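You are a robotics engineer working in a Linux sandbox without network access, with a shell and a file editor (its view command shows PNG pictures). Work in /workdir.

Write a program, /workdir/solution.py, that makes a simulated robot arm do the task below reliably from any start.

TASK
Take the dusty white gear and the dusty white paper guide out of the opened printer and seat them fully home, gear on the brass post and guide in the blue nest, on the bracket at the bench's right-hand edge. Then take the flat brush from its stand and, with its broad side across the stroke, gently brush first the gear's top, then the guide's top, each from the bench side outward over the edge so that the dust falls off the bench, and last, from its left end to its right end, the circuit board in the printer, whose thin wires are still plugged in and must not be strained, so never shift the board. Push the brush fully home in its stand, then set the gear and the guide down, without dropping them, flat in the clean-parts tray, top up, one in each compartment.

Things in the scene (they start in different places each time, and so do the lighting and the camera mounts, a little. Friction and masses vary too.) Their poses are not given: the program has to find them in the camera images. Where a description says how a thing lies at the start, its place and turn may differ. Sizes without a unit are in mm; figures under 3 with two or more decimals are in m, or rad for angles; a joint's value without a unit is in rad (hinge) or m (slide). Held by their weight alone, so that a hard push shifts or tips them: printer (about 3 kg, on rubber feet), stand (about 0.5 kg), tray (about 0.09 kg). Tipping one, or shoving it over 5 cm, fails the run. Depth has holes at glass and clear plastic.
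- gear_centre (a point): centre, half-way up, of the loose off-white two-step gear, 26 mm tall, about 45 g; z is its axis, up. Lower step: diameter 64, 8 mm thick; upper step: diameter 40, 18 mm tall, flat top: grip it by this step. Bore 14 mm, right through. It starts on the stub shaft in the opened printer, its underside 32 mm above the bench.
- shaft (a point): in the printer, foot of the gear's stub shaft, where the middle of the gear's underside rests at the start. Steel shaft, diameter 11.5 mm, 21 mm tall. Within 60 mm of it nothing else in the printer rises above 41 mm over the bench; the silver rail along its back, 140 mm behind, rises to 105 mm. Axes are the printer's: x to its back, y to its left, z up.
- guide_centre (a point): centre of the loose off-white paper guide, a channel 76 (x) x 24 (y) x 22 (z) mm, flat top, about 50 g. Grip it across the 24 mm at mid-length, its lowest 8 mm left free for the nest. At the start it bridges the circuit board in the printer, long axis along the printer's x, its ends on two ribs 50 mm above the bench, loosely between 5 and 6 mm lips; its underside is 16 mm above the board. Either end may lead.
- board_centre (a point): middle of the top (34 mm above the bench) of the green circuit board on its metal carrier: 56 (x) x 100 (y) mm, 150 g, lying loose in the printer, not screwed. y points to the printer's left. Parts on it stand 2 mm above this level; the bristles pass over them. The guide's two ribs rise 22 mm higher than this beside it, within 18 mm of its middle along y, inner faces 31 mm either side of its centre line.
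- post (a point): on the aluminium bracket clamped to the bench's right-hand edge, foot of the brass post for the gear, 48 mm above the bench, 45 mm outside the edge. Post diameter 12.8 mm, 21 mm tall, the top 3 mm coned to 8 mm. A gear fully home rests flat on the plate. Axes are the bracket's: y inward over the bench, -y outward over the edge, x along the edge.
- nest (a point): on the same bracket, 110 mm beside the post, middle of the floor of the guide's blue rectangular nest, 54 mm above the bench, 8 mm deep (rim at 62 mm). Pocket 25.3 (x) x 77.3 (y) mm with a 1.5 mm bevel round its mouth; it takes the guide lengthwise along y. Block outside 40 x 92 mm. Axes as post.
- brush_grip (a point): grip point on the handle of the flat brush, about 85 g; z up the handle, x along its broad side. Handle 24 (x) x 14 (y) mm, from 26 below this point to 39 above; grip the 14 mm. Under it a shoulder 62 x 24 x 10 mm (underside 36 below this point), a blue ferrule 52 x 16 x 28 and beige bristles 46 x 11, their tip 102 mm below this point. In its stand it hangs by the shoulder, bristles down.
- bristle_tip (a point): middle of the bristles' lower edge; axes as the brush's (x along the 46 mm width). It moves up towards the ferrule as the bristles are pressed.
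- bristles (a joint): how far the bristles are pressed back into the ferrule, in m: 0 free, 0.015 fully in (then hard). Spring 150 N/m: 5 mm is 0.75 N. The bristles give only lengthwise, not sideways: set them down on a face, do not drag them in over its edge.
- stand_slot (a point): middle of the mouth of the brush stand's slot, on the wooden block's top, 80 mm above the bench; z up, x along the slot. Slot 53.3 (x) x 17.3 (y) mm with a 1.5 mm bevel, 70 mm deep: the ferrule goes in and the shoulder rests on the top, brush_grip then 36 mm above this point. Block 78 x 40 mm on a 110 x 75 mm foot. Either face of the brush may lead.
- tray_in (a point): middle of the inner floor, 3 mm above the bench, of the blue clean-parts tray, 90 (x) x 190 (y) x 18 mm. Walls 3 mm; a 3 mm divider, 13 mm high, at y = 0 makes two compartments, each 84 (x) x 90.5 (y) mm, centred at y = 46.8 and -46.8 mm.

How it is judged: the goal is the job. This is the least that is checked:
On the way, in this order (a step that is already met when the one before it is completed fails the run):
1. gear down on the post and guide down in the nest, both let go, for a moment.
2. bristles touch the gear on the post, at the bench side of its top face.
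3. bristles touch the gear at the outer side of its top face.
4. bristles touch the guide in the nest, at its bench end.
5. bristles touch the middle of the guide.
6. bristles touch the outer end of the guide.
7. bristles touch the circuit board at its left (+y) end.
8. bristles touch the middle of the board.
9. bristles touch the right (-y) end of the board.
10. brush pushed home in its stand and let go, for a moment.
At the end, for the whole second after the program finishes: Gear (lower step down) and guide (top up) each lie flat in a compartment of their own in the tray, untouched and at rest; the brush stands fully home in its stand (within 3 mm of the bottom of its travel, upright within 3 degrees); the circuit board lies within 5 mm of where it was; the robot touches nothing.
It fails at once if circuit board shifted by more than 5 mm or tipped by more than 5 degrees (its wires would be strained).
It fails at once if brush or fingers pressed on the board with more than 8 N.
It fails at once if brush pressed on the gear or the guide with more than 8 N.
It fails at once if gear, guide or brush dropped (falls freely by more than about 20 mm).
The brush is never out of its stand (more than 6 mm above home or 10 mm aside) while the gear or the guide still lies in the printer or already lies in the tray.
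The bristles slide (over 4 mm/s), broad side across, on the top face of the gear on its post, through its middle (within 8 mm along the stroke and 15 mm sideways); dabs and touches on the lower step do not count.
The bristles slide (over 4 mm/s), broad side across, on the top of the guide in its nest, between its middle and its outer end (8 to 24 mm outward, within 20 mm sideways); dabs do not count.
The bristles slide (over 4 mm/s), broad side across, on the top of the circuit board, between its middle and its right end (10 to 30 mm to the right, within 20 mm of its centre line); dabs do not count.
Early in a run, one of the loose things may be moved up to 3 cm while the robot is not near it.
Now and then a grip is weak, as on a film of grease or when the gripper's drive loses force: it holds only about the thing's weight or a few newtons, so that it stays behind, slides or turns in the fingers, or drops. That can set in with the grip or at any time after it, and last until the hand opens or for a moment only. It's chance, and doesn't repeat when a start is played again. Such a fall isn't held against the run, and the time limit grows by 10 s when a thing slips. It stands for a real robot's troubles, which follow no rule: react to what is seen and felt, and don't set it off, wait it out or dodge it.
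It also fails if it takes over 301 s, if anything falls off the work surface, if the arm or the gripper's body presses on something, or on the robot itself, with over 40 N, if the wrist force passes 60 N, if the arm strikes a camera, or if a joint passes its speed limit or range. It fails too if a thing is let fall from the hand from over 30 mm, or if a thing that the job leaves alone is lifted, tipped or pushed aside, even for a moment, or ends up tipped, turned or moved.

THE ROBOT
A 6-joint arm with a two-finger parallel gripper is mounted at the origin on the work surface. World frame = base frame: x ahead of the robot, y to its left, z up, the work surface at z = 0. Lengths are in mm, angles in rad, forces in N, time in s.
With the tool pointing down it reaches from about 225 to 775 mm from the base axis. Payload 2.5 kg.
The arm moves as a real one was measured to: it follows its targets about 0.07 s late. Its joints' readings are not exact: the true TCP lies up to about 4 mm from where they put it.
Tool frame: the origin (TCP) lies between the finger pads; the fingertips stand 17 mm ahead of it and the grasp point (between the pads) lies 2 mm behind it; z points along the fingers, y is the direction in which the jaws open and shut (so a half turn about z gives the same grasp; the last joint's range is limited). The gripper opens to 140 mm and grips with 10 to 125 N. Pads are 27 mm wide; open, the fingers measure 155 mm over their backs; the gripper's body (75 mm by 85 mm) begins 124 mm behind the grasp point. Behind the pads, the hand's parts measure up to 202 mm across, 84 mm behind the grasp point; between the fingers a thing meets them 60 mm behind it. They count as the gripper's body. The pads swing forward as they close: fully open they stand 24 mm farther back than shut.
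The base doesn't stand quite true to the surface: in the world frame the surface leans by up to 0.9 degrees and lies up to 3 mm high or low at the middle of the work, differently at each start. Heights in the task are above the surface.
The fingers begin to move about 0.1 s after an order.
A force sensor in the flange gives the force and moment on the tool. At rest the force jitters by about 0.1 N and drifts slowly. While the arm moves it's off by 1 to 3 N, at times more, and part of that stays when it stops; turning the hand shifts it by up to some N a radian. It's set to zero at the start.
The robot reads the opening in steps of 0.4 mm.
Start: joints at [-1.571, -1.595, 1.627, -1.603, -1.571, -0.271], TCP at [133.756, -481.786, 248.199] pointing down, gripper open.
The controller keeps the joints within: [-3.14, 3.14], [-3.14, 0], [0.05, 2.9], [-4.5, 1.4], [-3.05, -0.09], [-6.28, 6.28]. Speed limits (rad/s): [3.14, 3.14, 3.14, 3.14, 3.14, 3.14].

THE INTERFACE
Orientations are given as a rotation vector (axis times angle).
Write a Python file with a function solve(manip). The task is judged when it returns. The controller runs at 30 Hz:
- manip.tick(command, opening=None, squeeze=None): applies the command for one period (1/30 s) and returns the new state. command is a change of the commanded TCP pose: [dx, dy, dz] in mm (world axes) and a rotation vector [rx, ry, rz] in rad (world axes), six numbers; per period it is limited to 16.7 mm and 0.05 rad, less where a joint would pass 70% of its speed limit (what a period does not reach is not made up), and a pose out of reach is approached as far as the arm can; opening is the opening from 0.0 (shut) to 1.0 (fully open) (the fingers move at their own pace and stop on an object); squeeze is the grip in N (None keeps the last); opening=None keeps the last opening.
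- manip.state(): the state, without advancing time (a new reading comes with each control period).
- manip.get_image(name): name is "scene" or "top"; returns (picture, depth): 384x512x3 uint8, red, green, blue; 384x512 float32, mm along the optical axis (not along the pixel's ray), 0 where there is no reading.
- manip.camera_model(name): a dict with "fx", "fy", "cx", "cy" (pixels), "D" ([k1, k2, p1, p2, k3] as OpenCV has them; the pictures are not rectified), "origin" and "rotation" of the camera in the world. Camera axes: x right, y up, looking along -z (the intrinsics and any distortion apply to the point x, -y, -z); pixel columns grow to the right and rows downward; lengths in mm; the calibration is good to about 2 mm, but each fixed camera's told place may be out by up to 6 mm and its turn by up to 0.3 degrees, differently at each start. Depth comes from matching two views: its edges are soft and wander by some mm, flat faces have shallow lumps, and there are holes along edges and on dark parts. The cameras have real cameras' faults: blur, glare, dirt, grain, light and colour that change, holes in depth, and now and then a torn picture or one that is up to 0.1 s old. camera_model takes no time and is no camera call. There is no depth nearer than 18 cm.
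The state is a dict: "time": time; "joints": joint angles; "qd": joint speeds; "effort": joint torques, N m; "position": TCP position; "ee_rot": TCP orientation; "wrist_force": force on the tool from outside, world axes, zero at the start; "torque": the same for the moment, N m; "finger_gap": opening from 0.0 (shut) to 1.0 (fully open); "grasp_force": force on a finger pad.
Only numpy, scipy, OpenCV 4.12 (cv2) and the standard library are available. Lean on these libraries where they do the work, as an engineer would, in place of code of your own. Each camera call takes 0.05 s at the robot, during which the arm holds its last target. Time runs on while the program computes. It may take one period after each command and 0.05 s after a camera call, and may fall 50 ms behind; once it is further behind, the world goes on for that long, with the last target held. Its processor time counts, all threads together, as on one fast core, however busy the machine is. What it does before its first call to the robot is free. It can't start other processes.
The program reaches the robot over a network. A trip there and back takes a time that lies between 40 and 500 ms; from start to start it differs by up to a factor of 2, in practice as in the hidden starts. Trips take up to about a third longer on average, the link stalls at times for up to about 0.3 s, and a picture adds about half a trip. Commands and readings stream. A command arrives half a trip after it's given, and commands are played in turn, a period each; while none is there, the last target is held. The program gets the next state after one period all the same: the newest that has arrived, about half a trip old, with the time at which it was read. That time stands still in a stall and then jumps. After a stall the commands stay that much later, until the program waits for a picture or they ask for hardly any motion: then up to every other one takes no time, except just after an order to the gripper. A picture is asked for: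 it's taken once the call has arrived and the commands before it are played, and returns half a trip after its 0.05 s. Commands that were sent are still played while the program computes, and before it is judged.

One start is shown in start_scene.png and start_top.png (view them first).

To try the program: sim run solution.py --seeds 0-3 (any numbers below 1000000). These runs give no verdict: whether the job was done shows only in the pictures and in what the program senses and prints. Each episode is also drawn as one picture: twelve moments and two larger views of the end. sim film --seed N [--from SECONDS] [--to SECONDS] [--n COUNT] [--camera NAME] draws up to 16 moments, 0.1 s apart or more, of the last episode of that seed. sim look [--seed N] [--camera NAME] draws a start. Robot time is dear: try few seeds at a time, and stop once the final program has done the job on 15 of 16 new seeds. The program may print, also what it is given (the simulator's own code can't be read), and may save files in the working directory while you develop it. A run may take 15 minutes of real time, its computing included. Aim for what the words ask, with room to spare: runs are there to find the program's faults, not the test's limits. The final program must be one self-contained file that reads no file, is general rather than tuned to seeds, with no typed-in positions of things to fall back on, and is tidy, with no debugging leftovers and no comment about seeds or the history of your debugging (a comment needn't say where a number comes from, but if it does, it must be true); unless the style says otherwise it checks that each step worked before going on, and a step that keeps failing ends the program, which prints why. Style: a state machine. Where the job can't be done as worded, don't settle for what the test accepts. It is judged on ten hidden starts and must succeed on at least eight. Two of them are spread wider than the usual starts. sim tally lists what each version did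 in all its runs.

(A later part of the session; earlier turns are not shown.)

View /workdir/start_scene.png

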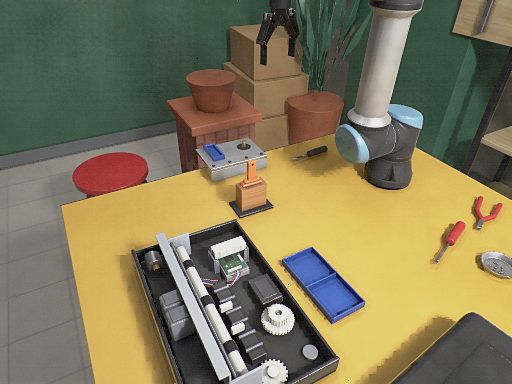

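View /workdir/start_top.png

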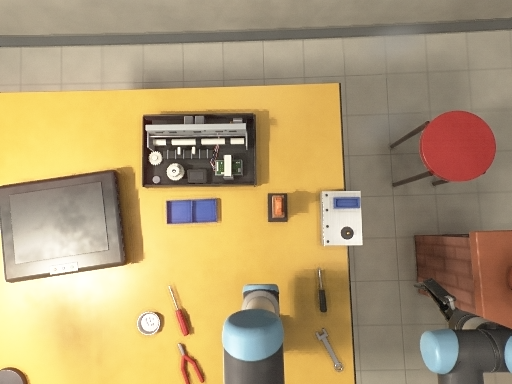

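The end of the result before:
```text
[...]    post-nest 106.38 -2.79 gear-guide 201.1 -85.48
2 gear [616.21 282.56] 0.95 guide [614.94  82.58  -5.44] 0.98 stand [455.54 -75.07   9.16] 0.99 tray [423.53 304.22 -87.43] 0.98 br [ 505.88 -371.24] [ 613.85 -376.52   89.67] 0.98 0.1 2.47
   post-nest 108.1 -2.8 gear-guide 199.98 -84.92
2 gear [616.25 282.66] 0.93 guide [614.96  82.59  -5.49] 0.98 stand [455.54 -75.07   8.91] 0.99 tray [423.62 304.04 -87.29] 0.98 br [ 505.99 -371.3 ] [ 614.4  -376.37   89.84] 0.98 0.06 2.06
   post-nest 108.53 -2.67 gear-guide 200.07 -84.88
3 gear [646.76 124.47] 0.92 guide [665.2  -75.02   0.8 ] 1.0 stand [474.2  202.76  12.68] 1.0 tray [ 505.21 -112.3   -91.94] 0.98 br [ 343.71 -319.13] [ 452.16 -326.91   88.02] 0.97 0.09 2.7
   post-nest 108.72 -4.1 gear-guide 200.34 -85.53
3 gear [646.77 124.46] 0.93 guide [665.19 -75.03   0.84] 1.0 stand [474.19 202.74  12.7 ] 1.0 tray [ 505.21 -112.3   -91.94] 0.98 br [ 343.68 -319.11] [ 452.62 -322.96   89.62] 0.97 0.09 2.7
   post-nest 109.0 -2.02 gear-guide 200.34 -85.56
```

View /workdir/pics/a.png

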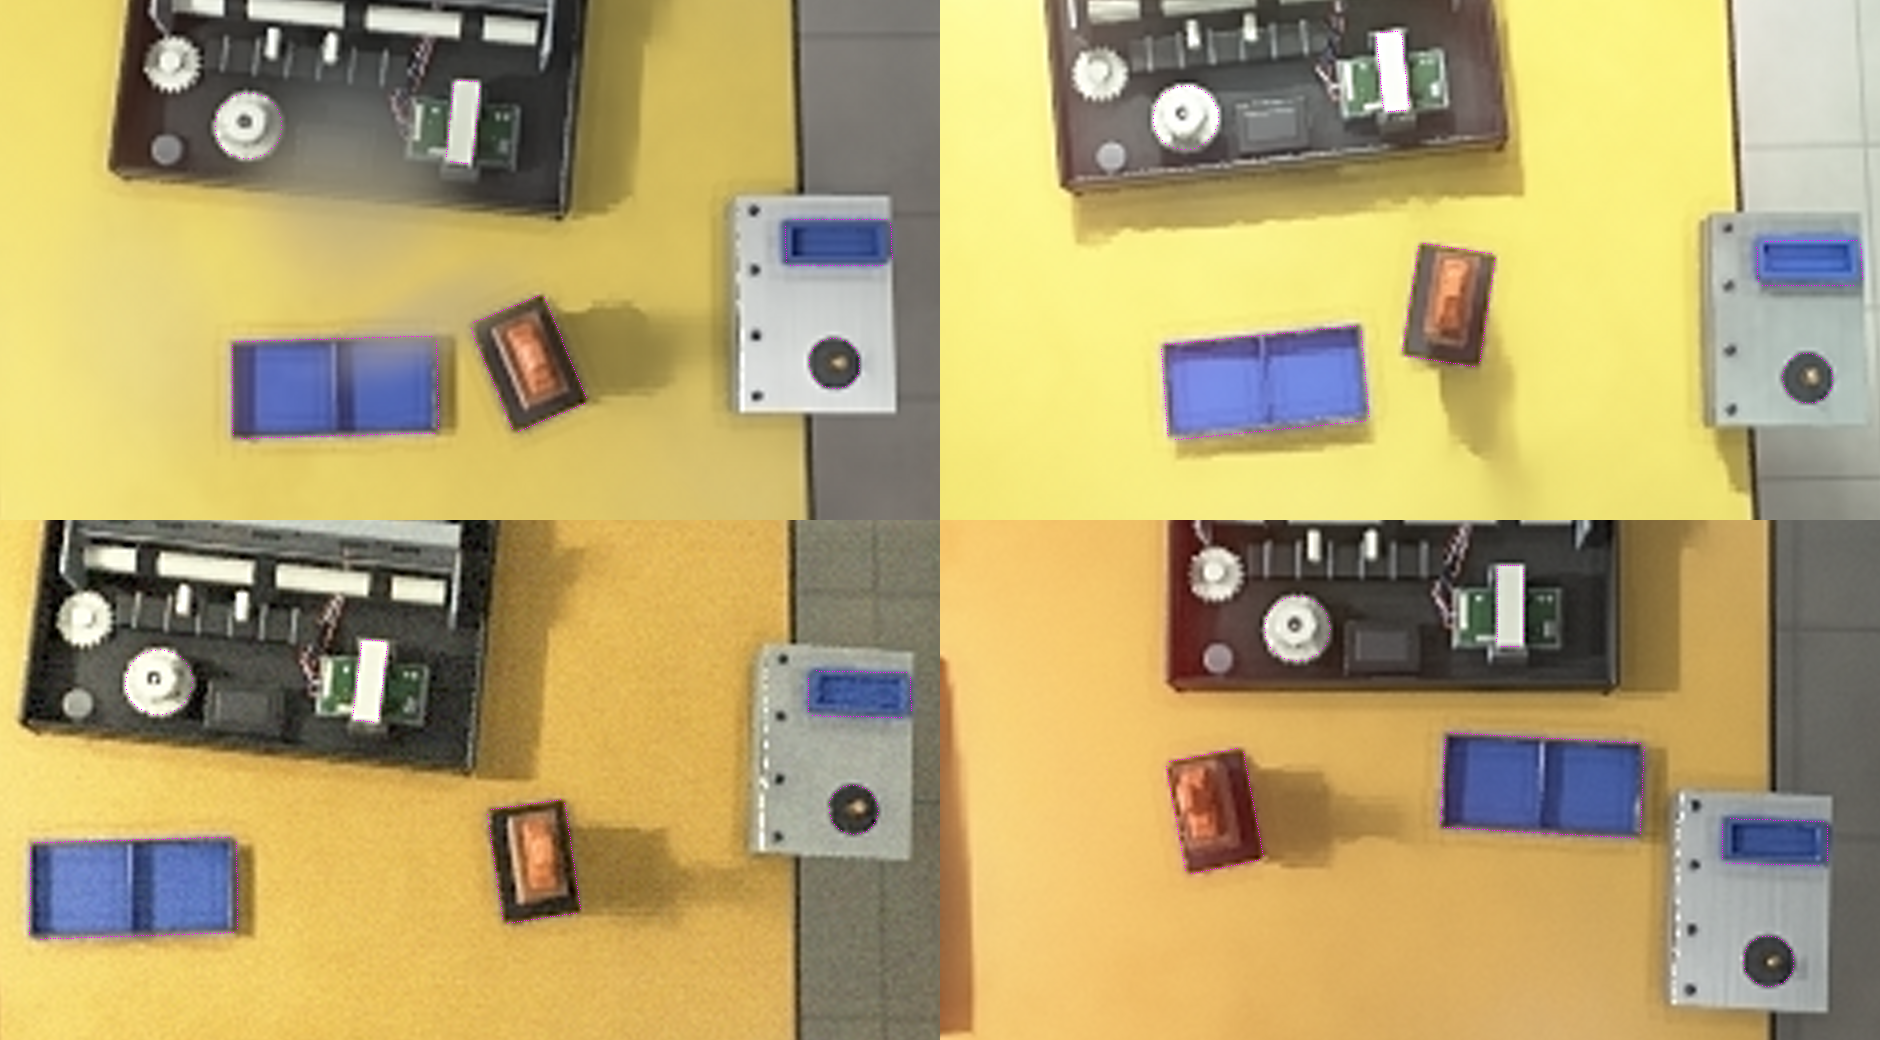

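```bash
cd /workdir; cat > e1_body.py <<'E'
import pickle
class A:
    def __init__(s,m,tilt):
        s.m=m;s.T=tilt;st=m.state();s.p=tilt.T@st['position'];s.R=tilt.T@Rotation.from_rotvec(st['ee_rot']).as_matrix();s.log=[];s.st=st;s.tag='';s.op=140
    def tick(s,p=None,R=None,o=None,q=None):
        p=s.p if p is None else np.array(p,float);R=s.R if R is None else R
        if o is not None: s.op=o
        st=s.m.tick(np.r_[s.T@(p-s.p),s.T@Rotation.from_matrix(R@s.R.T).as_rotvec()],None if o is None else o/140,q);s.p=p;s.R=R;s.st=st
        s.pos=s.T.T@st['position'];s.f=s.T.T@st['wrist_force']
        s.log.append((s.tag,st,p.copy(),s.pos,s.op,R))
    def wait(s,n):
        for i in range(n): s.tick()
    def move(s,p,yaw=None,v=200):
        p=np.array(p,float);p0=s.p;R0=s.R
        R=R0 if yaw is None else Rotation.from_euler('z',yaw).as_matrix()@np.diag([1,-1,-1.])
        rv=Rotation.from_matrix(R@R0.T).as_rotvec();d=np.linalg.norm(p-p0)
        n=int(30*max(1.6*d/v,1.6*np.linalg.norm(rv)/1.2,.3))
        for i in range(1,n+1):
            u=.5-.5*np.cos(np.pi*i/n);s.tick(p0+u*(p-p0),Rotation.from_rotvec(u*rv).as_matrix()@R0)
    def touch(s,v,th,maxd=30):
        f0=s.f[2]
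        for i in range(int(maxd/v*30)):
            s.tick(s.p-[0,0,v/30])
            if s.f[2]-f0>th: break
        s.wait(20)
def solve(m):
    c=Camera(m,'top');T=c.level();v=c.look();post,nest,_=find_bracket(v);g,_=find_gear(v,32)
    a=A(m,T);print(post,nest,g)
    try:
        a.tag='go';a.tick(o=0,q=10);mid=(post+nest[:2])/2
        a.move([*mid,150],-np.pi/2);a.move([*mid,48+17+12]);a.wait(20)
        a.tag='touch';a.touch(5,4);z=a.pos[2];print('plate',z)
        for i in range(4):
            a.move(a.p-[0,0,.2]);a.wait(6)
            if a.f[2]>25:break
        a.tag='up';a.move([*mid,z+12]);a.tick(o=60);a.wait(30);a.move([*mid,z+2]);a.wait(15)
        a.tag='touch60';a.touch(5,4);print('plate60',a.pos[2]);a.move([*mid,z+35]);a.tick(o=45)
        p=post.copy()
        for yaw,ax in((-np.pi/2,0),(0,1)):
            a.tag='move';a.move([*p,a.p[2]],yaw);a.move([*p,z+4]);a.wait(15)
            for k in range(3):
                a.tag='pinch';f0=a.f.copy();a.tick(o=0,q=10);a.wait(36);gap=a.st['finger_gap']*140;f=a.f-f0
                print(ax,p,gap,f,a.st['grasp_force'],a.pos)
                a.tick(o=40);a.wait(20)
                p[ax]+=np.sign(f[ax])*max((gap-12.8)/2,abs(f[ax])/10);a.move([*p,z+4]);a.wait(5)
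        a.tag='move';a.move([*p,z+40]);a.tick(o=65);n=nest[:2]+p-post;a.move([*n,z+40],-np.pi/2);a.move([*n,z+4]);a.wait(10)
        for k in range(2):
            a.tag='pinch';f0=a.f.copy();a.tick(o=0,q=10);a.wait(36);gap=a.st['finger_gap']*140;f=a.f-f0
            print('nest',n,gap,f,a.st['grasp_force'],a.pos)
            a.tick(o=60);a.wait(20)
            n[0]+=np.sign(f[0])*max((gap-40)/2,abs(f[0])/10);a.move([*n,z+4]);a.wait(5)
        a.tag='move';a.move([*n,z+60]);a.wait(10)
        for vv in(10,20,40):
            a.tag='free';a.move([*n,z+30],v=vv*1.6);a.wait(20);a.move([n[0],n[1]-30,z+30],v=vv*1.6);a.wait(20);a.move([*n,z+60]);a.wait(20)
    finally: pickle.dump(a.log,open('/workdir/data/e1.pkl','wb'))
E
cat p_head.py p_vision.py e1_body.py > e1.py; sim run e1.py --seeds 0; python3 -c "import matplotlib; print('mpl')"
```

```text
seed 0: stopped at 12.21 s: the force at the wrist passed 60 N (12.21 s, 0.34 s of it while the program computed)
  peaks (forces smoothed over 0.04 s; joint_speed as a share of its limit): {'wrist_N': 64.3, 'joint_speed': 0.16}
  printed:
    [ 427.59020245 -343.28907297] [ 537.31521106 -346.0681887     1.56266732] [653.37114581 192.6606492    0.        ]
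    plate 66.45386862164962
seed 0 drawn, picture: /workdir/pics/film_5_0.png
1 run
Traceback (most recent call last):
  File "<string>", line 1, in <module>
    import matplotlib; print('mpl')
    ^^^^^^^^^^^^^^^^^
ModuleNotFoundError: No module named 'matplotlib'
```

```bash
cd /workdir; ls data; cat > pl.py <<'E'
import pickle,sys,numpy as np
np.set_printoptions(precision=2,suppress=True,linewidth=200)
L=pickle.load(open(sys.argv[1],'rb'));a,b,k=float(sys.argv[2]),float(sys.argv[3]),int(sys.argv[4])
for tag,st,p,pos,op,R in [l for l in L if a<=l[1]['time']<=b][::k]:
    print(f"{st['time']:.2f}",tag,p,pos-p,'F',st['wrist_force'],'M',st['torque']*100,op,round(st['finger_gap']*140,1),round(st['grasp_force'],1))
E
python3 pl.py data/e1.pkl 0 7 6; python3 pl.py data/e1.pkl 7 13 1
```

View /workdir/pics/film_5_0.png

```text
e1.pkl
s0.pkl
s1.pkl
s2.pkl
s3.pkl
1.33 go [ 133.45 -479.38  252.99] [-0.   -0.    0.01] F [-0.    0.01  0.02] M [ 0.03 -0.74  0.37] 0 139.9 0.0
1.53 go [ 137.02 -478.    251.94] [-3.2  -1.24  0.95] F [-0.63 -0.02 -0.22] M [-2.14  3.27 -0.29] 0 128.1 0.0
1.73 go [ 147.59 -473.92  248.82] [-8.31 -3.22  2.44] F [ 0.02  0.45 -0.78] M [-1.26  4.2   0.43] 0 78.2 0.0
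1.93 go [ 164.73 -467.31  243.76] [-13.05  -5.05   3.83] F [0.31 0.27 0.23] M [-0.28  3.32  0.59] 0 27.9 0.0
2.13 go [ 187.72 -458.43  236.97] [-17.22  -6.67   5.09] F [-0.72  0.43 -0.03] M [0.56 3.4  0.26] 0 0.0 0.0
2.33 go [ 215.65 -447.65  228.74] [-20.7   -8.03   6.11] F [ 0.13  1.29 -0.48] M [-1.82  3.52 -0.14] 0 0.0 0.0
2.52 go [ 247.35 -435.42  219.38] [-24.62  -9.59   7.35] F [-1.33 -0.42  0.32] M [-1.01  0.71  0.5 ] 0 0.0 0.0
2.73 go [ 281.53 -422.23  209.29] [-25.02  -9.7    7.37] F [ 1.02  0.44 -1.83] M [-2.75  0.54 -0.08] 0 0.0 0.0
2.92 go [ 316.79 -408.62  198.89] [-27.17 -10.52   8.02] F [ 1.84 -0.45 -0.67] M [-2.   -0.96  0.52] 0 0.0 0.0
3.13 go [ 351.69 -395.15  188.59] [-25.31  -9.82   7.49] F [ 0.38 -0.69 -0.14] M [-4.7  -3.14 -0.42] 0 0.0 0.0
3.33 go [ 384.8  -382.37  178.82] [-23.89  -9.25   7.08] F [ 1.31 -0.78 -0.84] M [-1.1  -3.6   0.41] 0 0.0 0.0
3.53 go [ 414.76 -370.8   169.97] [-21.47  -8.3    6.36] F [ 1.78  0.17 -1.87] M [-0.36 -3.28  0.26] 0 0.0 0.0
3.73 go [ 440.36 -360.93  162.42] [-19.33  -7.45   5.69] F [ 0.09 -0.57 -0.33] M [-2.32 -5.6  -0.64] 0 0.0 0.0
3.92 go [ 460.53 -353.14  156.47] [-15.05  -5.79   4.44] F [ 0.38  0.2  -0.61] M [-1.32 -4.91  0.08] 0 0.0 0.0
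4.13 go [ 474.45 -347.77  152.36] [-9.56 -3.66  2.81] F [ 1.85 -2.54 -0.31] M [-3.36 -8.69 -0.68] 0 0.0 0.0
4.33 go [ 481.56 -345.02  150.26] [-4.56 -1.71  1.34] F [ 0.71 -0.39 -0.65] M [-1.47 -5.16 -0.66] 0 0.0 0.0
4.53 go [ 482.45 -344.68  144.53] [-0.27 -0.05  5.5 ] F [ 1.71 -0.48  0.04] M [-4.88 -7.77 -0.06] 0 0.0 0.0
4.72 go [ 482.45 -344.68  110.13] [ 0.29 -0.24 28.5 ] F [ 1.53 -0.44  1.01] M [-3.1  -3.72  0.95] 0 0.0 0.0
4.93 go [ 482.45 -344.68   79.46] [ 0.01  0.   20.25] F [ 2.46  0.81 -0.27] M [-2.72 -5.3   0.16] 0 0.0 0.0
5.12 go [ 482.45 -344.68   77.  ] [-0.23  0.25  0.46] F [ 0.6  -0.75 -1.66] M [-5.7  -6.2  -0.08] 0 0.0 0.0
5.33 go [ 482.45 -344.68   77.  ] [-0.    0.01 -0.03] F [ 1.24 -0.8   0.2 ] M [-5.43 -4.72 -0.29] 0 0.0 0.0
5.53 go [ 482.45 -344.68   77.  ] [ 0.    0.01 -0.02] F [ 1.31 -0.82 -0.05] M [-4.5  -4.28 -0.3 ] 0 0.0 0.0
5.73 touch [ 482.45 -344.68   76.67] [0.01 0.   0.33] F [ 1.38 -0.78  0.47] M [-4.11 -5.35 -0.7 ] 0 0.0 0.0
5.93 touch [ 482.45 -344.68   75.67] [0.01 0.01 0.74] F [ 1.9  -0.6   0.06] M [-4.35 -6.05 -0.25] 0 0.0 0.0
6.12 touch [ 482.45 -344.68   74.67] [-0.    0.01  0.81] F [ 1.57 -0.09 -0.48] M [-2.71 -5.47  0.39] 0 0.0 0.0
6.33 touch [ 482.45 -344.68   73.67] [-0.    0.02  0.71] F [ 1.86 -0.29 -0.16] M [-2.49 -6.75  0.11] 0 0.0 0.0
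6.53 touch [ 482.45 -344.68   72.67] [-0.01 -0.01  0.73] F [ 1.59 -0.71  0.21] M [-3.16 -6.51  0.13] 0 0.0 0.0
6.73 touch [ 482.45 -344.68   71.67] [-0.01  0.01  0.71] F [ 1.82 -0.13  0.08] M [-1.64 -6.12 -0.05] 0 0.0 0.0
6.93 touch [ 482.45 -344.68   70.67] [-0.02 -0.02  0.73] F [1.41 0.22 0.34] M [-1.2  -5.27  0.02] 0 0.0 0.0
7.00 touch [ 482.45 -344.68   70.33] [-0.    0.02  0.71] F [ 1.1   0.22 -0.05] M [-2.56 -4.38 -0.42] 0 0.0 0.0
7.03 touch [ 482.45 -344.68   70.17] [-0.01  0.03  0.75] F [ 1.35 -0.36 -0.4 ] M [-2.73 -4.14  0.56] 0 0.0 0.0
7.07 touch [ 482.45 -344.68   70.  ] [0.   0.02 0.71] F [ 1.04 -0.21 -0.05] M [-2.23 -3.86  0.2 ] 0 0.0 0.0
7.09 touch [ 482.45 -344.68   69.83] [-0.01  0.01  0.77] F [ 0.87  0.13 -0.01] M [-2.61 -3.98  0.77] 0 0.0 0.0
7.13 touch [ 482.45 -344.68   69.67] [0.   0.01 0.74] F [0.96 0.12 0.29] M [-0.97 -4.36  0.18] 0 0.0 0.0
7.17 touch [ 482.45 -344.68   69.5 ] [0.01 0.02 0.72] F [1.34 0.25 0.63] M [-2.   -5.76  0.51] 0 0.0 0.0
7.20 touch [ 482.45 -344.68   69.33] [-0.01 -0.    0.73] F [1.45 0.37 0.01] M [-0.96 -5.46  0.19] 0 0.0 0.0
7.22 touch [ 482.45 -344.68   69.17] [-0.01  0.01  0.8 ] F [ 1.36  0.34 -0.05] M [-1.44 -5.67  1.1 ] 0 0.0 0.0
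7.27 touch [ 482.45 -344.68   69.  ] [-0.    0.01  0.72] F [ 1.43  0.32 -0.19] M [-1.53 -5.9   0.58] 0 0.0 0.0
7.30 touch [ 482.45 -344.68   68.83] [-0.02  0.01  0.71] F [ 1.83 -0.34 -0.29] M [-3.89 -6.32 -1.5 ] 0 0.0 0.0
7.33 touch [ 482.45 -344.68   68.67] [-0.    0.    0.78] F [ 1.99 -0.32 -0.18] M [-3.83 -5.91  0.34] 0 0.0 0.0
7.37 touch [ 482.45 -344.68   68.5 ] [ 0.01 -0.01  0.73] F [ 1.7  -0.25 -0.17] M [-2.98 -6.1  -0.1 ] 0 0.0 0.0
7.40 touch [ 482.45 -344.68   68.33] [0.01 0.01 0.73] F [ 1.79 -0.54  0.14] M [-4.47 -5.84  1.01] 0 0.0 0.0
7.43 touch [ 482.45 -344.68   68.17] [-0.01  0.01  0.72] F [ 1.87 -0.63 -0.23] M [-4.61 -6.14 -0.51] 0 0.0 0.0
7.47 touch [ 482.45 -344.68   68.  ] [-0.01  0.01  0.72] F [ 2.01 -0.78 -0.39] M [-4.47 -6.71  0.11] 0 0.0 0.0
7.50 touch [ 482.45 -344.68   67.83] [0.01 0.01 0.73] F [ 2.2  -0.62 -0.03] M [-3.22 -8.49 -0.11] 0 0.0 0.0
7.53 touch [ 482.45 -344.68   67.67] [0.   0.   0.74] F [ 2.36 -0.21 -0.15] M [-3.37 -8.47  0.81] 0 0.0 0.0
7.57 touch [ 482.45 -344.68   67.5 ] [0.01 0.01 0.74] F [ 2.29 -0.19 -0.11] M [-2.77 -8.06  0.6 ] 0 0.0 0.0
7.60 touch [ 482.45 -344.68   67.33] [-0.    0.02  0.72] F [ 2.36 -0.19 -0.28] M [-2.68 -7.63  1.09] 0 0.0 0.0
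7.62 touch [ 482.45 -344.68   67.17] [0.02 0.   0.79] F [ 2.24 -0.02 -0.65] M [-2.74 -8.2  -0.09] 0 0.0 0.0
7.67 touch [ 482.45 -344.68   67.  ] [0.01 0.02 0.72] F [ 2.31  0.07 -0.61] M [-2.34 -8.68  0.79] 0 0.0 0.0
7.70 touch [ 482.45 -344.68   66.83] [0.01 0.   0.75] F [ 2.29  0.04 -0.33] M [-2.84 -8.44  0.74] 0 0.0 0.0
7.73 touch [ 482.45 -344.68   66.67] [0.   0.02 0.72] F [ 2.3   0.35 -0.33] M [-1.32 -7.98  0.72] 0 0.0 0.0
7.77 touch [ 482.45 -344.68   66.5 ] [-0.01  0.01  0.73] F [ 2.45  0.16 -0.36] M [-1.25 -8.21  0.37] 0 0.0 0.0
7.80 touch [ 482.45 -344.68   66.33] [0.01 0.03 0.72] F [ 2.52  0.38 -0.3 ] M [-1.52 -7.84  0.77] 0 0.0 0.0
7.83 touch [ 482.45 -344.68   66.17] [-0.    0.01  0.72] F [2.23 0.06 0.04] M [-3.29 -8.51  0.97] 0 0.0 0.0
7.86 touch [ 482.45 -344.68   66.  ] [-0.02  0.01  0.76] F [ 2.55 -0.16  0.18] M [-2.59 -8.32  0.39] 0 0.0 0.0
7.90 touch [ 482.45 -344.68   65.83] [-0.    0.02  0.72] F [1.97 0.57 2.07] M [ 5.68 -0.01  0.54] 0 0.0 1.4
7.92 touch [ 482.45 -344.68   65.67] [ 0.01 -0.01  0.85] F [0.94 1.8  5.98] M [54.48 46.99  0.27] 0 0.0 3.1
7.97 touch [ 482.45 -344.68   65.67] [ 0.03 -0.    0.81] F [-0.3   2.56  8.17] M [90.59 82.58  0.78] 0 0.0 4.1
8.00 touch [ 482.45 -344.68   65.67] [ 0.05 -0.01  0.8 ] F [-1.15  3.54 10.91] M [121.66 112.25   0.23] 0 0.0 5.4
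8.03 touch [ 482.45 -344.68   65.67] [ 0.06 -0.04  0.8 ] F [-2.02  4.13 13.23] M [150.62 140.48  -0.25] 0 0.0 6.6
8.07 touch [ 482.45 -344.68   65.67] [ 0.07 -0.01  0.78] F [-2.28  4.67 14.04] M [161.5  154.66   1.16] 0 0.0 7.0
8.10 touch [ 482.45 -344.68   65.67] [ 0.07 -0.02  0.78] F [-1.93  4.86 13.77] M [158.95 151.34   1.44] 0 0.0 6.8
8.13 touch [ 482.45 -344.68   65.67] [ 0.09 -0.02  0.78] F [-1.89  4.44 13.02] M [155.01 150.13   0.46] 0 0.0 6.6
8.17 touch [ 482.45 -344.68   65.67] [ 0.07 -0.02  0.77] F [-2.1   4.47 13.21] M [153.31 148.81   0.29] 0 0.0 6.6
8.20 touch [ 482.45 -344.68   65.67] [ 0.05 -0.    0.75] F [-1.88  4.37 13.06] M [152.95 147.98   0.86] 0 0.0 6.5
8.23 touch [ 482.45 -344.68   65.67] [ 0.07 -0.02  0.78] F [-1.86  4.46 13.21] M [154.1  148.09   1.17] 0 0.0 6.5
8.26 touch [ 482.45 -344.68   65.67] [ 0.07 -0.03  0.79] F [-1.73  4.47 13.21] M [152.8  147.43   1.42] 0 0.0 6.5
8.30 touch [ 482.45 -344.68   65.67] [ 0.06 -0.03  0.79] F [-1.84  4.48 12.94] M [152.77 147.59   0.67] 0 0.0 6.5
8.32 touch [ 482.45 -344.68   65.67] [ 0.06 -0.03  0.76] F [-2.01  4.16 13.11] M [152.51 147.41   0.53] 0 0.0 6.5
8.36 touch [ 482.45 -344.68   65.67] [ 0.06 -0.01  0.76] F [-2.02  4.29 13.09] M [153.02 147.73   0.62] 0 0.0 6.5
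8.39 touch [ 482.45 -344.68   65.67] [ 0.07 -0.02  0.78] F [-2.11  4.26 13.12] M [153.22 147.51   1.01] 0 0.0 6.5
8.43 touch [ 482.45 -344.68   65.67] [ 0.08 -0.03  0.78] F [-2.08  4.29 13.13] M [153.29 147.45   0.88] 0 0.0 6.5
8.47 touch [ 482.45 -344.68   65.67] [ 0.07 -0.02  0.79] F [-2.13  4.42 13.23] M [152.28 147.98   0.54] 0 0.0 6.5
8.50 touch [ 482.45 -344.68   65.67] [ 0.05 -0.04  0.77] F [-1.81  4.53 13.07] M [152.8  147.83   0.05] 0 0.0 6.5
8.53 touch [ 482.45 -344.68   65.67] [ 0.06 -0.03  0.78] F [-2.18  4.4  13.13] M [152.98 147.67   0.43] 0 0.0 6.5
8.56 touch [ 482.45 -344.68   65.67] [ 0.07 -0.03  0.77] F [-1.86  4.53 13.25] M [153.02 146.83   0.95] 0 0.0 6.5
8.60 touch [ 482.45 -344.68   65.67] [ 0.06 -0.03  0.79] F [-2.02  4.42 13.23] M [152.51 147.69   1.12] 0 0.0 6.5
8.63 touch [ 482.45 -344.68   65.66] [ 0.07 -0.03  0.78] F [-1.96  4.39 12.88] M [153.19 147.36   0.95] 0 0.0 6.5
8.67 touch [ 482.45 -344.68   65.64] [ 0.06 -0.03  0.8 ] F [-2.06  4.25 13.08] M [152.45 147.38   1.36] 0 0.0 6.5
8.70 touch [ 482.45 -344.68   65.62] [ 0.05 -0.04  0.82] F [-1.9   4.46 13.07] M [152.8  148.54   1.1 ] 0 0.0 6.5
8.73 touch [ 482.45 -344.68   65.58] [ 0.07 -0.02  0.86] F [-1.86  4.43 13.23] M [153.29 147.9    1.4 ] 0 0.0 6.5
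8.77 touch [ 482.45 -344.68   65.55] [ 0.06 -0.02  0.88] F [-2.07  4.48 13.27] M [156.14 150.77   0.72] 0 0.0 6.6
8.80 touch [ 482.45 -344.68   65.52] [ 0.06 -0.04  0.91] F [-2.14  4.56 13.82] M [160.08 154.63   1.22] 0 0.0 6.8
8.82 touch [ 482.45 -344.68   65.49] [ 0.05 -0.02  0.92] F [-2.4   4.74 14.11] M [164.45 158.87   1.2 ] 0 0.0 7.0
8.87 touch [ 482.45 -344.68   65.47] [ 0.07 -0.02  0.95] F [-2.62  5.   14.71] M [172.21 166.53   0.76] 0 0.0 7.4
8.90 touch [ 482.45 -344.68   65.47] [ 0.07 -0.03  0.96] F [-2.89  5.14 15.2 ] M [177.96 171.71   0.85] 0 0.0 7.6
8.92 touch [ 482.45 -344.68   65.47] [ 0.08 -0.05  0.97] F [-2.93  5.17 15.56] M [181.29 175.22   1.43] 0 0.0 7.7
8.96 touch [ 482.45 -344.68   65.47] [ 0.09 -0.02  0.96] F [-2.82  5.31 16.06] M [185.82 179.98   1.62] 0 0.0 7.9
9.00 touch [ 482.45 -344.68   65.47] [ 0.07 -0.02  0.95] F [-3.12  5.36 16.11] M [188.99 182.74   1.39] 0 0.0 8.0
9.03 touch [ 482.45 -344.68   65.47] [ 0.06 -0.04  0.94] F [-3.07  5.32 16.2 ] M [188.99 183.66   1.52] 0 0.0 8.0
9.06 touch [ 482.45 -344.68   65.47] [ 0.09 -0.05  0.97] F [-3.16  5.43 16.05] M [188.37 183.49   1.36] 0 0.0 8.0
9.09 touch [ 482.45 -344.68   65.47] [ 0.07 -0.04  0.96] F [-3.27  5.44 16.15] M [188.21 182.39   1.84] 0 0.0 8.0
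9.13 touch [ 482.45 -344.68   65.46] [ 0.07 -0.03  0.95] F [-3.17  5.39 16.09] M [187.72 182.25   1.  ] 0 0.0 8.0
9.17 touch [ 482.45 -344.68   65.44] [ 0.08 -0.06  0.98] F [-3.13  5.3  16.09] M [188.26 183.34   0.85] 0 0.0 8.0
9.20 touch [ 482.45 -344.68   65.42] [ 0.08 -0.03  0.99] F [-3.14  5.31 16.01] M [187.68 182.49   1.09] 0 0.0 8.0
9.23 touch [ 482.45 -344.68   65.38] [ 0.07 -0.05  1.01] F [-3.22  5.32 16.12] M [188.63 183.68   1.6 ] 0 0.0 8.0
9.27 touch [ 482.45 -344.68   65.35] [ 0.09 -0.03  1.06] F [-3.01  5.44 16.45] M [190.55 185.68   1.14] 0 0.0 8.1
9.30 touch [ 482.45 -344.68   65.32] [ 0.07 -0.04  1.1 ] F [-3.28  5.44 16.76] M [194.72 189.69   1.72] 0 0.0 8.3
9.33 touch [ 482.45 -344.68   65.29] [ 0.08 -0.05  1.12] F [-3.45  5.79 17.25] M [201.16 194.65   1.12] 0 0.0 8.5
9.37 touch [ 482.45 -344.68   65.27] [ 0.07 -0.03  1.12] F [-3.4   5.8  17.64] M [207.52 201.95   1.19] 0 0.0 8.8
9.40 touch [ 482.45 -344.68   65.27] [ 0.09 -0.04  1.12] F [-3.65  5.96 18.22] M [213.66 207.29   1.47] 0 0.0 9.1
9.43 touch [ 482.45 -344.68   65.27] [ 0.09 -0.03  1.12] F [-3.87  6.01 18.69] M [218.74 212.17   0.94] 0 0.0 9.3
9.45 touch [ 482.45 -344.68   65.27] [ 0.09 -0.07  1.14] F [-4.02  6.21 18.72] M [219.75 214.22   1.98] 0 0.0 9.4
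9.45 touch [ 482.45 -344.68   65.27] [ 0.09 -0.07  1.14] F [-4.02  6.21 18.72] M [219.75 214.22   1.98] 0 0.0 9.4
9.53 touch [ 482.45 -344.68   65.27] [ 0.09 -0.03  1.12] F [-3.95  6.17 18.84] M [223.08 218.03   1.4 ] 0 0.0 9.5
9.56 touch [ 482.45 -344.68   65.27] [ 0.1  -0.04  1.12] F [-3.97  6.47 19.05] M [223.54 218.11   0.95] 0 0.0 9.4
9.60 touch [ 482.45 -344.68   65.27] [ 0.1  -0.04  1.12] F [-4.06  6.22 19.02] M [222.74 217.54   1.34] 0 0.0 9.4
9.62 touch [ 482.45 -344.68   65.26] [ 0.09 -0.05  1.14] F [-4.1   6.21 18.93] M [223.1  218.14   1.23] 0 0.0 9.4
9.67 touch [ 482.45 -344.68   65.24] [ 0.09 -0.05  1.14] F [-4.39  6.11 18.86] M [222.89 216.76   1.06] 0 0.0 9.4
9.69 touch [ 482.45 -344.68   65.22] [ 0.09 -0.06  1.18] F [-3.98  6.44 18.89] M [222.14 217.07   1.44] 0 0.0 9.4
9.73 touch [ 482.45 -344.68   65.18] [ 0.07 -0.03  1.19] F [-4.19  6.31 18.85] M [223.22 218.     1.65] 0 0.0 9.4
9.77 touch [ 482.45 -344.68   65.15] [ 0.1  -0.06  1.26] F [-4.44  6.32 19.25] M [224.95 218.76   1.96] 0 0.0 9.5
9.80 touch [ 482.45 -344.68   65.12] [ 0.11 -0.03  1.26] F [-4.26  6.52 19.36] M [228.3  222.26   1.43] 0 0.0 9.7
9.83 touch [ 482.45 -344.68   65.09] [ 0.11 -0.03  1.27] F [-4.47  6.39 20.08] M [234.49 228.22   1.19] 0 0.0 9.9
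9.87 touch [ 482.45 -344.68   65.07] [ 0.09 -0.05  1.31] F [-4.67  6.67 20.34] M [240.61 234.33   1.78] 0 0.0 10.2
9.90 touch [ 482.45 -344.68   65.07] [ 0.08 -0.05  1.3 ] F [-4.87  6.99 21.01] M [246.2  240.84   1.44] 0 0.0 10.4
9.93 touch [ 482.45 -344.68   65.07] [ 0.1  -0.03  1.29] F [-5.13  7.03 21.49] M [252.09 246.03   1.03] 0 0.0 10.7
9.96 touch [ 482.45 -344.68   65.07] [ 0.11 -0.06  1.31] F [-4.96  6.91 21.93] M [254.9  248.76   1.57] 0 0.0 10.8
10.00 touch [ 482.45 -344.68   65.07] [ 0.1  -0.03  1.27] F [-5.05  6.99 22.09] M [258.02 252.78   1.47] 0 0.0 10.9
10.03 touch [ 482.45 -344.68   65.07] [ 0.1  -0.03  1.28] F [-5.12  7.14 21.94] M [258.08 253.21   1.68] 0 0.0 10.9
10.07 touch [ 482.45 -344.68   65.07] [ 0.1  -0.06  1.29] F [-5.18  6.9  22.15] M [258.14 252.12   0.95] 0 0.0 10.9
10.10 touch [ 482.45 -344.68   65.07] [ 0.1  -0.03  1.27] F [-5.25  6.96 22.09] M [257.34 251.54   1.21] 0 0.0 10.9
10.13 touch [ 482.45 -344.68   65.06] [ 0.1  -0.02  1.28] F [-5.03  6.92 21.93] M [257.07 252.58   1.1 ] 0 0.0 10.9
10.16 touch [ 482.45 -344.68   65.04] [ 0.11 -0.05  1.32] F [-5.09  7.17 22.08] M [256.9  251.75   1.77] 0 0.0 10.9
10.19 touch [ 482.45 -344.68   65.02] [ 0.11 -0.04  1.35] F [-4.95  7.26 22.1 ] M [257.25 253.11   1.06] 0 0.0 10.9
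10.22 touch [ 482.45 -344.68   64.98] [ 0.11 -0.05  1.37] F [-5.21  7.2  22.09] M [257.47 252.3    1.43] 0 0.0 10.9
10.27 touch [ 482.45 -344.68   64.95] [ 0.11 -0.06  1.4 ] F [-5.23  7.32 22.08] M [259.6  254.61   2.41] 0 0.0 11.0
10.30 touch [ 482.45 -344.68   64.92] [ 0.12 -0.04  1.43] F [-5.3   7.14 22.7 ] M [264.11 256.79   0.91] 0 0.0 11.1
10.33 touch [ 482.45 -344.68   64.89] [ 0.1  -0.06  1.44] F [-5.4   7.47 22.92] M [268.92 263.29   1.61] 0 0.0 11.4
10.36 touch [ 482.45 -344.68   64.87] [ 0.11 -0.06  1.47] F [-5.55  7.34 23.52] M [273.43 266.77   1.6 ] 0 0.0 11.6
10.40 touch [ 482.45 -344.68   64.87] [ 0.11 -0.05  1.46] F [-5.88  7.8  24.06] M [281.19 275.12   1.29] 0 0.0 11.9
10.43 touch [ 482.45 -344.68   64.87] [ 0.12 -0.05  1.48] F [-5.92  7.75 24.47] M [287.47 280.18   1.15] 0 0.0 12.1
10.47 touch [ 482.45 -344.68   64.87] [ 0.12 -0.04  1.46] F [-5.92  8.2  25.02] M [291.17 284.79   1.48] 0 0.0 12.3
10.50 touch [ 482.45 -344.68   64.87] [ 0.11 -0.05  1.45] F [-6.13  8.26 25.16] M [293.43 286.92   1.26] 0 0.0 12.4
10.53 touch [ 482.45 -344.68   64.87] [ 0.11 -0.05  1.46] F [-6.11  8.21 24.94] M [292.74 287.25   1.47] 0 0.0 12.4
10.55 touch [ 482.45 -344.68   64.87] [ 0.12 -0.05  1.47] F [-6.08  8.27 25.  ] M [293.43 287.42   1.73] 0 0.0 12.4
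10.59 touch [ 482.45 -344.68   64.87] [ 0.12 -0.04  1.45] F [-6.01  8.22 25.05] M [292.57 287.66   2.1 ] 0 0.0 12.3
10.63 up [ 482.45 -344.68   65.28] [ 0.11 -0.04  1.04] F [-6.16  8.08 25.14] M [292.88 286.41   1.83] 0 0.0 12.3
10.67 up [ 482.45 -344.68   66.46] [ 0.13 -0.06 -0.12] F [-6.08  8.21 24.98] M [292.63 287.17   1.81] 0 0.0 12.3
10.68 up [ 482.45 -344.68   68.26] [ 0.13 -0.05 -1.93] F [-6.04  8.24 24.93] M [293.74 286.94   1.68] 0 0.0 12.3
10.73 up [ 482.45 -344.68   70.48] [ 0.1  -0.04 -4.12] F [-5.54  7.26 22.03] M [265.38 262.7    1.47] 0 0.0 11.0
10.77 up [ 482.45 -344.68   72.84] [ 0.07  0.02 -6.38] F [-2.39  3.81 10.85] M [138.82 142.61   0.32] 0 0.0 5.2
10.80 up [ 482.45 -344.68   75.06] [ 0.03  0.03 -8.29] F [ 1.89 -0.9  -0.93] M [-7.01 -9.27 -0.27] 0 0.0 0.0
10.83 up [ 482.45 -344.68   76.86] [-0.07  0.12 -9.23] F [ 1.56 -0.56 -0.95] M [-2.59 -5.74  0.53] 0 0.0 0.0
10.87 up [ 482.45 -344.68   78.04] [-0.11  0.14 -8.77] F [ 0.77 -0.87 -0.72] M [-3.04 -3.72  0.  ] 0 0.0 0.0
10.90 up [ 482.45 -344.68   78.45] [-0.09  0.08 -7.09] F [ 2.48 -0.75 -1.04] M [-2.86 -5.58 -0.21] 0 0.0 0.0
10.93 up [ 482.45 -344.68   78.45] [-0.05  0.03 -4.88] F [ 1.68 -1.08 -1.38] M [-2.41 -3.26  0.5 ] 60 0.0 0.0
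10.97 up [ 482.45 -344.68   78.45] [ 0.02 -0.05 -2.84] F [ 2.34 -0.21 -0.35] M [-3.6  -7.58 -0.18] 60 0.0 0.0
11.00 up [ 482.45 -344.68   78.45] [ 0.08 -0.09 -1.29] F [ 2.08 -0.46 -0.59] M [-2.99 -5.55  0.48] 60 0.0 0.0
11.03 up [ 482.45 -344.68   78.45] [ 0.12 -0.14 -0.33] F [ 1.77 -0.86  0.07] M [-3.07 -5.61  0.02] 60 0.0 0.0
11.07 up [ 482.45 -344.68   78.45] [ 0.13 -0.12  0.08] F [ 1.7  -0.49 -0.45] M [-3.31 -5.13 -0.29] 60 0.0 0.0
11.09 up [ 482.45 -344.68   78.45] [ 0.11 -0.09  0.14] F [ 1.46 -0.65 -0.59] M [-3.69 -3.35 -0.54] 60 0.0 0.0
11.13 up [ 482.45 -344.68   78.45] [ 0.05 -0.07  0.12] F [ 1.35 -1.06 -0.87] M [-4.79 -3.03  0.23] 60 7.9 0.0
11.17 up [ 482.45 -344.68   78.45] [ 0.04 -0.04  0.07] F [ 0.91 -0.65 -1.02] M [-4.71 -3.02 -0.02] 60 16.1 0.0
11.20 up [ 482.45 -344.68   78.45] [0.02 0.   0.04] F [ 1.25 -0.59 -1.07] M [-4.37 -3.33  0.4 ] 60 24.4 0.0
11.22 up [ 482.45 -344.68   78.45] [0.01 0.02 0.02] F [ 1.37 -0.74 -0.92] M [-4.49 -3.36 -0.98] 60 30.7 0.0
11.27 up [ 482.45 -344.68   78.45] [0.   0.01 0.02] F [ 1.12 -0.69 -0.98] M [-4.69 -2.66 -0.6 ] 60 41.3 0.0
11.30 up [ 482.45 -344.68   78.45] [-0.32 -0.01 -0.05] F [-17.81   0.2    2.33] M [ 27.98 654.77   2.85] 60 49.1 7.4
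11.33 up [ 482.45 -344.68   78.45] [-1.77 -0.02 -0.41] F [-21.9    2.27   8.79] M [ 97.29 729.58  11.83] 60 52.3 11.3
11.37 up [ 482.45 -344.68   78.45] [-2.15 -0.03 -0.44] F [-20.38   2.67   7.87] M [103.33 700.44  11.57] 60 53.1 10.4
11.38 up [ 482.45 -344.68   78.45] [-2.2  -0.03 -0.43] F [-20.25   2.77   7.51] M [102.98 698.2   11.84] 60 53.1 10.3
11.43 up [ 482.45 -344.68   78.45] [-2.3  -0.02 -0.47] F [-19.74   3.19   7.17] M [104.74 695.99  12.6 ] 60 53.4 10.2
11.46 up [ 482.45 -344.68   78.45] [-2.31 -0.03 -0.45] F [-19.5    2.87   7.23] M [106.   696.03  11.77] 60 53.4 10.2
11.50 up [ 482.45 -344.68   78.45] [-2.32 -0.04 -0.46] F [-19.86   3.12   6.96] M [106.91 695.51  12.13] 60 53.4 10.2
11.53 up [ 482.45 -344.68   78.45] [-2.33 -0.05 -0.45] F [-19.89   2.96   7.4 ] M [108.46 695.05  12.23] 60 53.4 10.2
11.57 up [ 482.45 -344.68   78.45] [-2.33 -0.05 -0.46] F [-19.71   3.13   7.16] M [107.81 695.18  12.86] 60 53.4 10.2
11.60 up [ 482.45 -344.68   78.45] [-2.33 -0.04 -0.47] F [-19.86   3.04   7.09] M [107.45 695.43  12.97] 60 53.4 10.2
11.63 up [ 482.45 -344.68   78.45] [-2.31 -0.04 -0.45] F [-19.9    2.94   7.31] M [107.77 695.01  13.02] 60 53.4 10.2
11.66 up [ 482.45 -344.68   78.45] [-2.34 -0.06 -0.44] F [-19.75   3.     7.26] M [107.38 694.84  11.84] 60 53.4 10.2
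11.69 up [ 482.45 -344.68   78.45] [-2.33 -0.04 -0.46] F [-19.95   3.1    7.23] M [107.65 694.94  12.43] 60 53.4 10.2
11.73 up [ 482.45 -344.68   78.45] [-2.33 -0.04 -0.46] F [-19.61   3.12   7.06] M [106.89 695.21  11.86] 60 53.4 10.2
11.77 up [ 482.45 -344.68   78.45] [-2.33 -0.06 -0.43] F [-19.74   2.98   7.05] M [107.4  694.92  12.16] 60 53.4 10.2
11.80 up [ 482.45 -344.68   78.45] [-2.32 -0.04 -0.44] F [-19.55   3.13   7.23] M [107.53 694.83  12.14] 60 53.4 10.2
11.82 up [ 482.45 -344.68   78.45] [-2.34 -0.05 -0.44] F [-19.6    2.96   6.92] M [107.79 696.24  13.44] 60 53.4 10.2
11.86 up [ 482.45 -344.68   78.45] [-2.35 -0.05 -0.45] F [-19.67   3.3    7.35] M [107.54 694.43  12.62] 60 53.4 10.2
11.90 up [ 482.45 -344.68   78.45] [-2.34 -0.03 -0.46] F [-19.63   3.03   7.01] M [107.01 695.54  12.54] 60 53.4 10.2
11.93 up [ 482.45 -344.68   78.45] [-2.32 -0.04 -0.45] F [-19.66   3.05   7.14] M [107.46 694.94  12.22] 60 53.4 10.2
11.95 up [ 482.45 -344.68   78.15] [-2.31 -0.05 -0.12] F [-19.69   3.03   6.92] M [107.99 695.78  12.71] 60 53.4 10.2
12.00 up [ 482.45 -344.68   77.28] [-2.31 -0.05  0.73] F [-19.72   3.13   7.23] M [107.43 694.78  12.56] 60 53.4 10.2
12.03 up [ 482.45 -344.68   75.95] [-2.32 -0.03  2.05] F [-19.64   2.95   7.07] M [107.96 695.27  12.53] 60 53.4 10.2
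12.07 up [ 482.45 -344.68   74.32] [-2.33 -0.04  3.65] F [-19.61   3.05   7.84] M [115.7  700.55  13.02] 60 53.4 10.5
12.10 up [ 482.45 -344.68   72.59] [-2.28 -0.08  5.26] F [-21.22   4.52  12.53] M [163.2  728.98  17.53] 60 53.4 12.6
12.13 up [ 482.45 -344.68   70.95] [-2.15 -0.1   6.59] F [-24.49   8.03  24.25] M [284.48 806.98  29.21] 60 53.4 18.0
12.17 up [ 482.45 -344.68   69.62] [-1.96 -0.2   7.52] F [-30.62  13.63  42.55] M [483.61 955.4   47.49] 60 53.4 26.8
```

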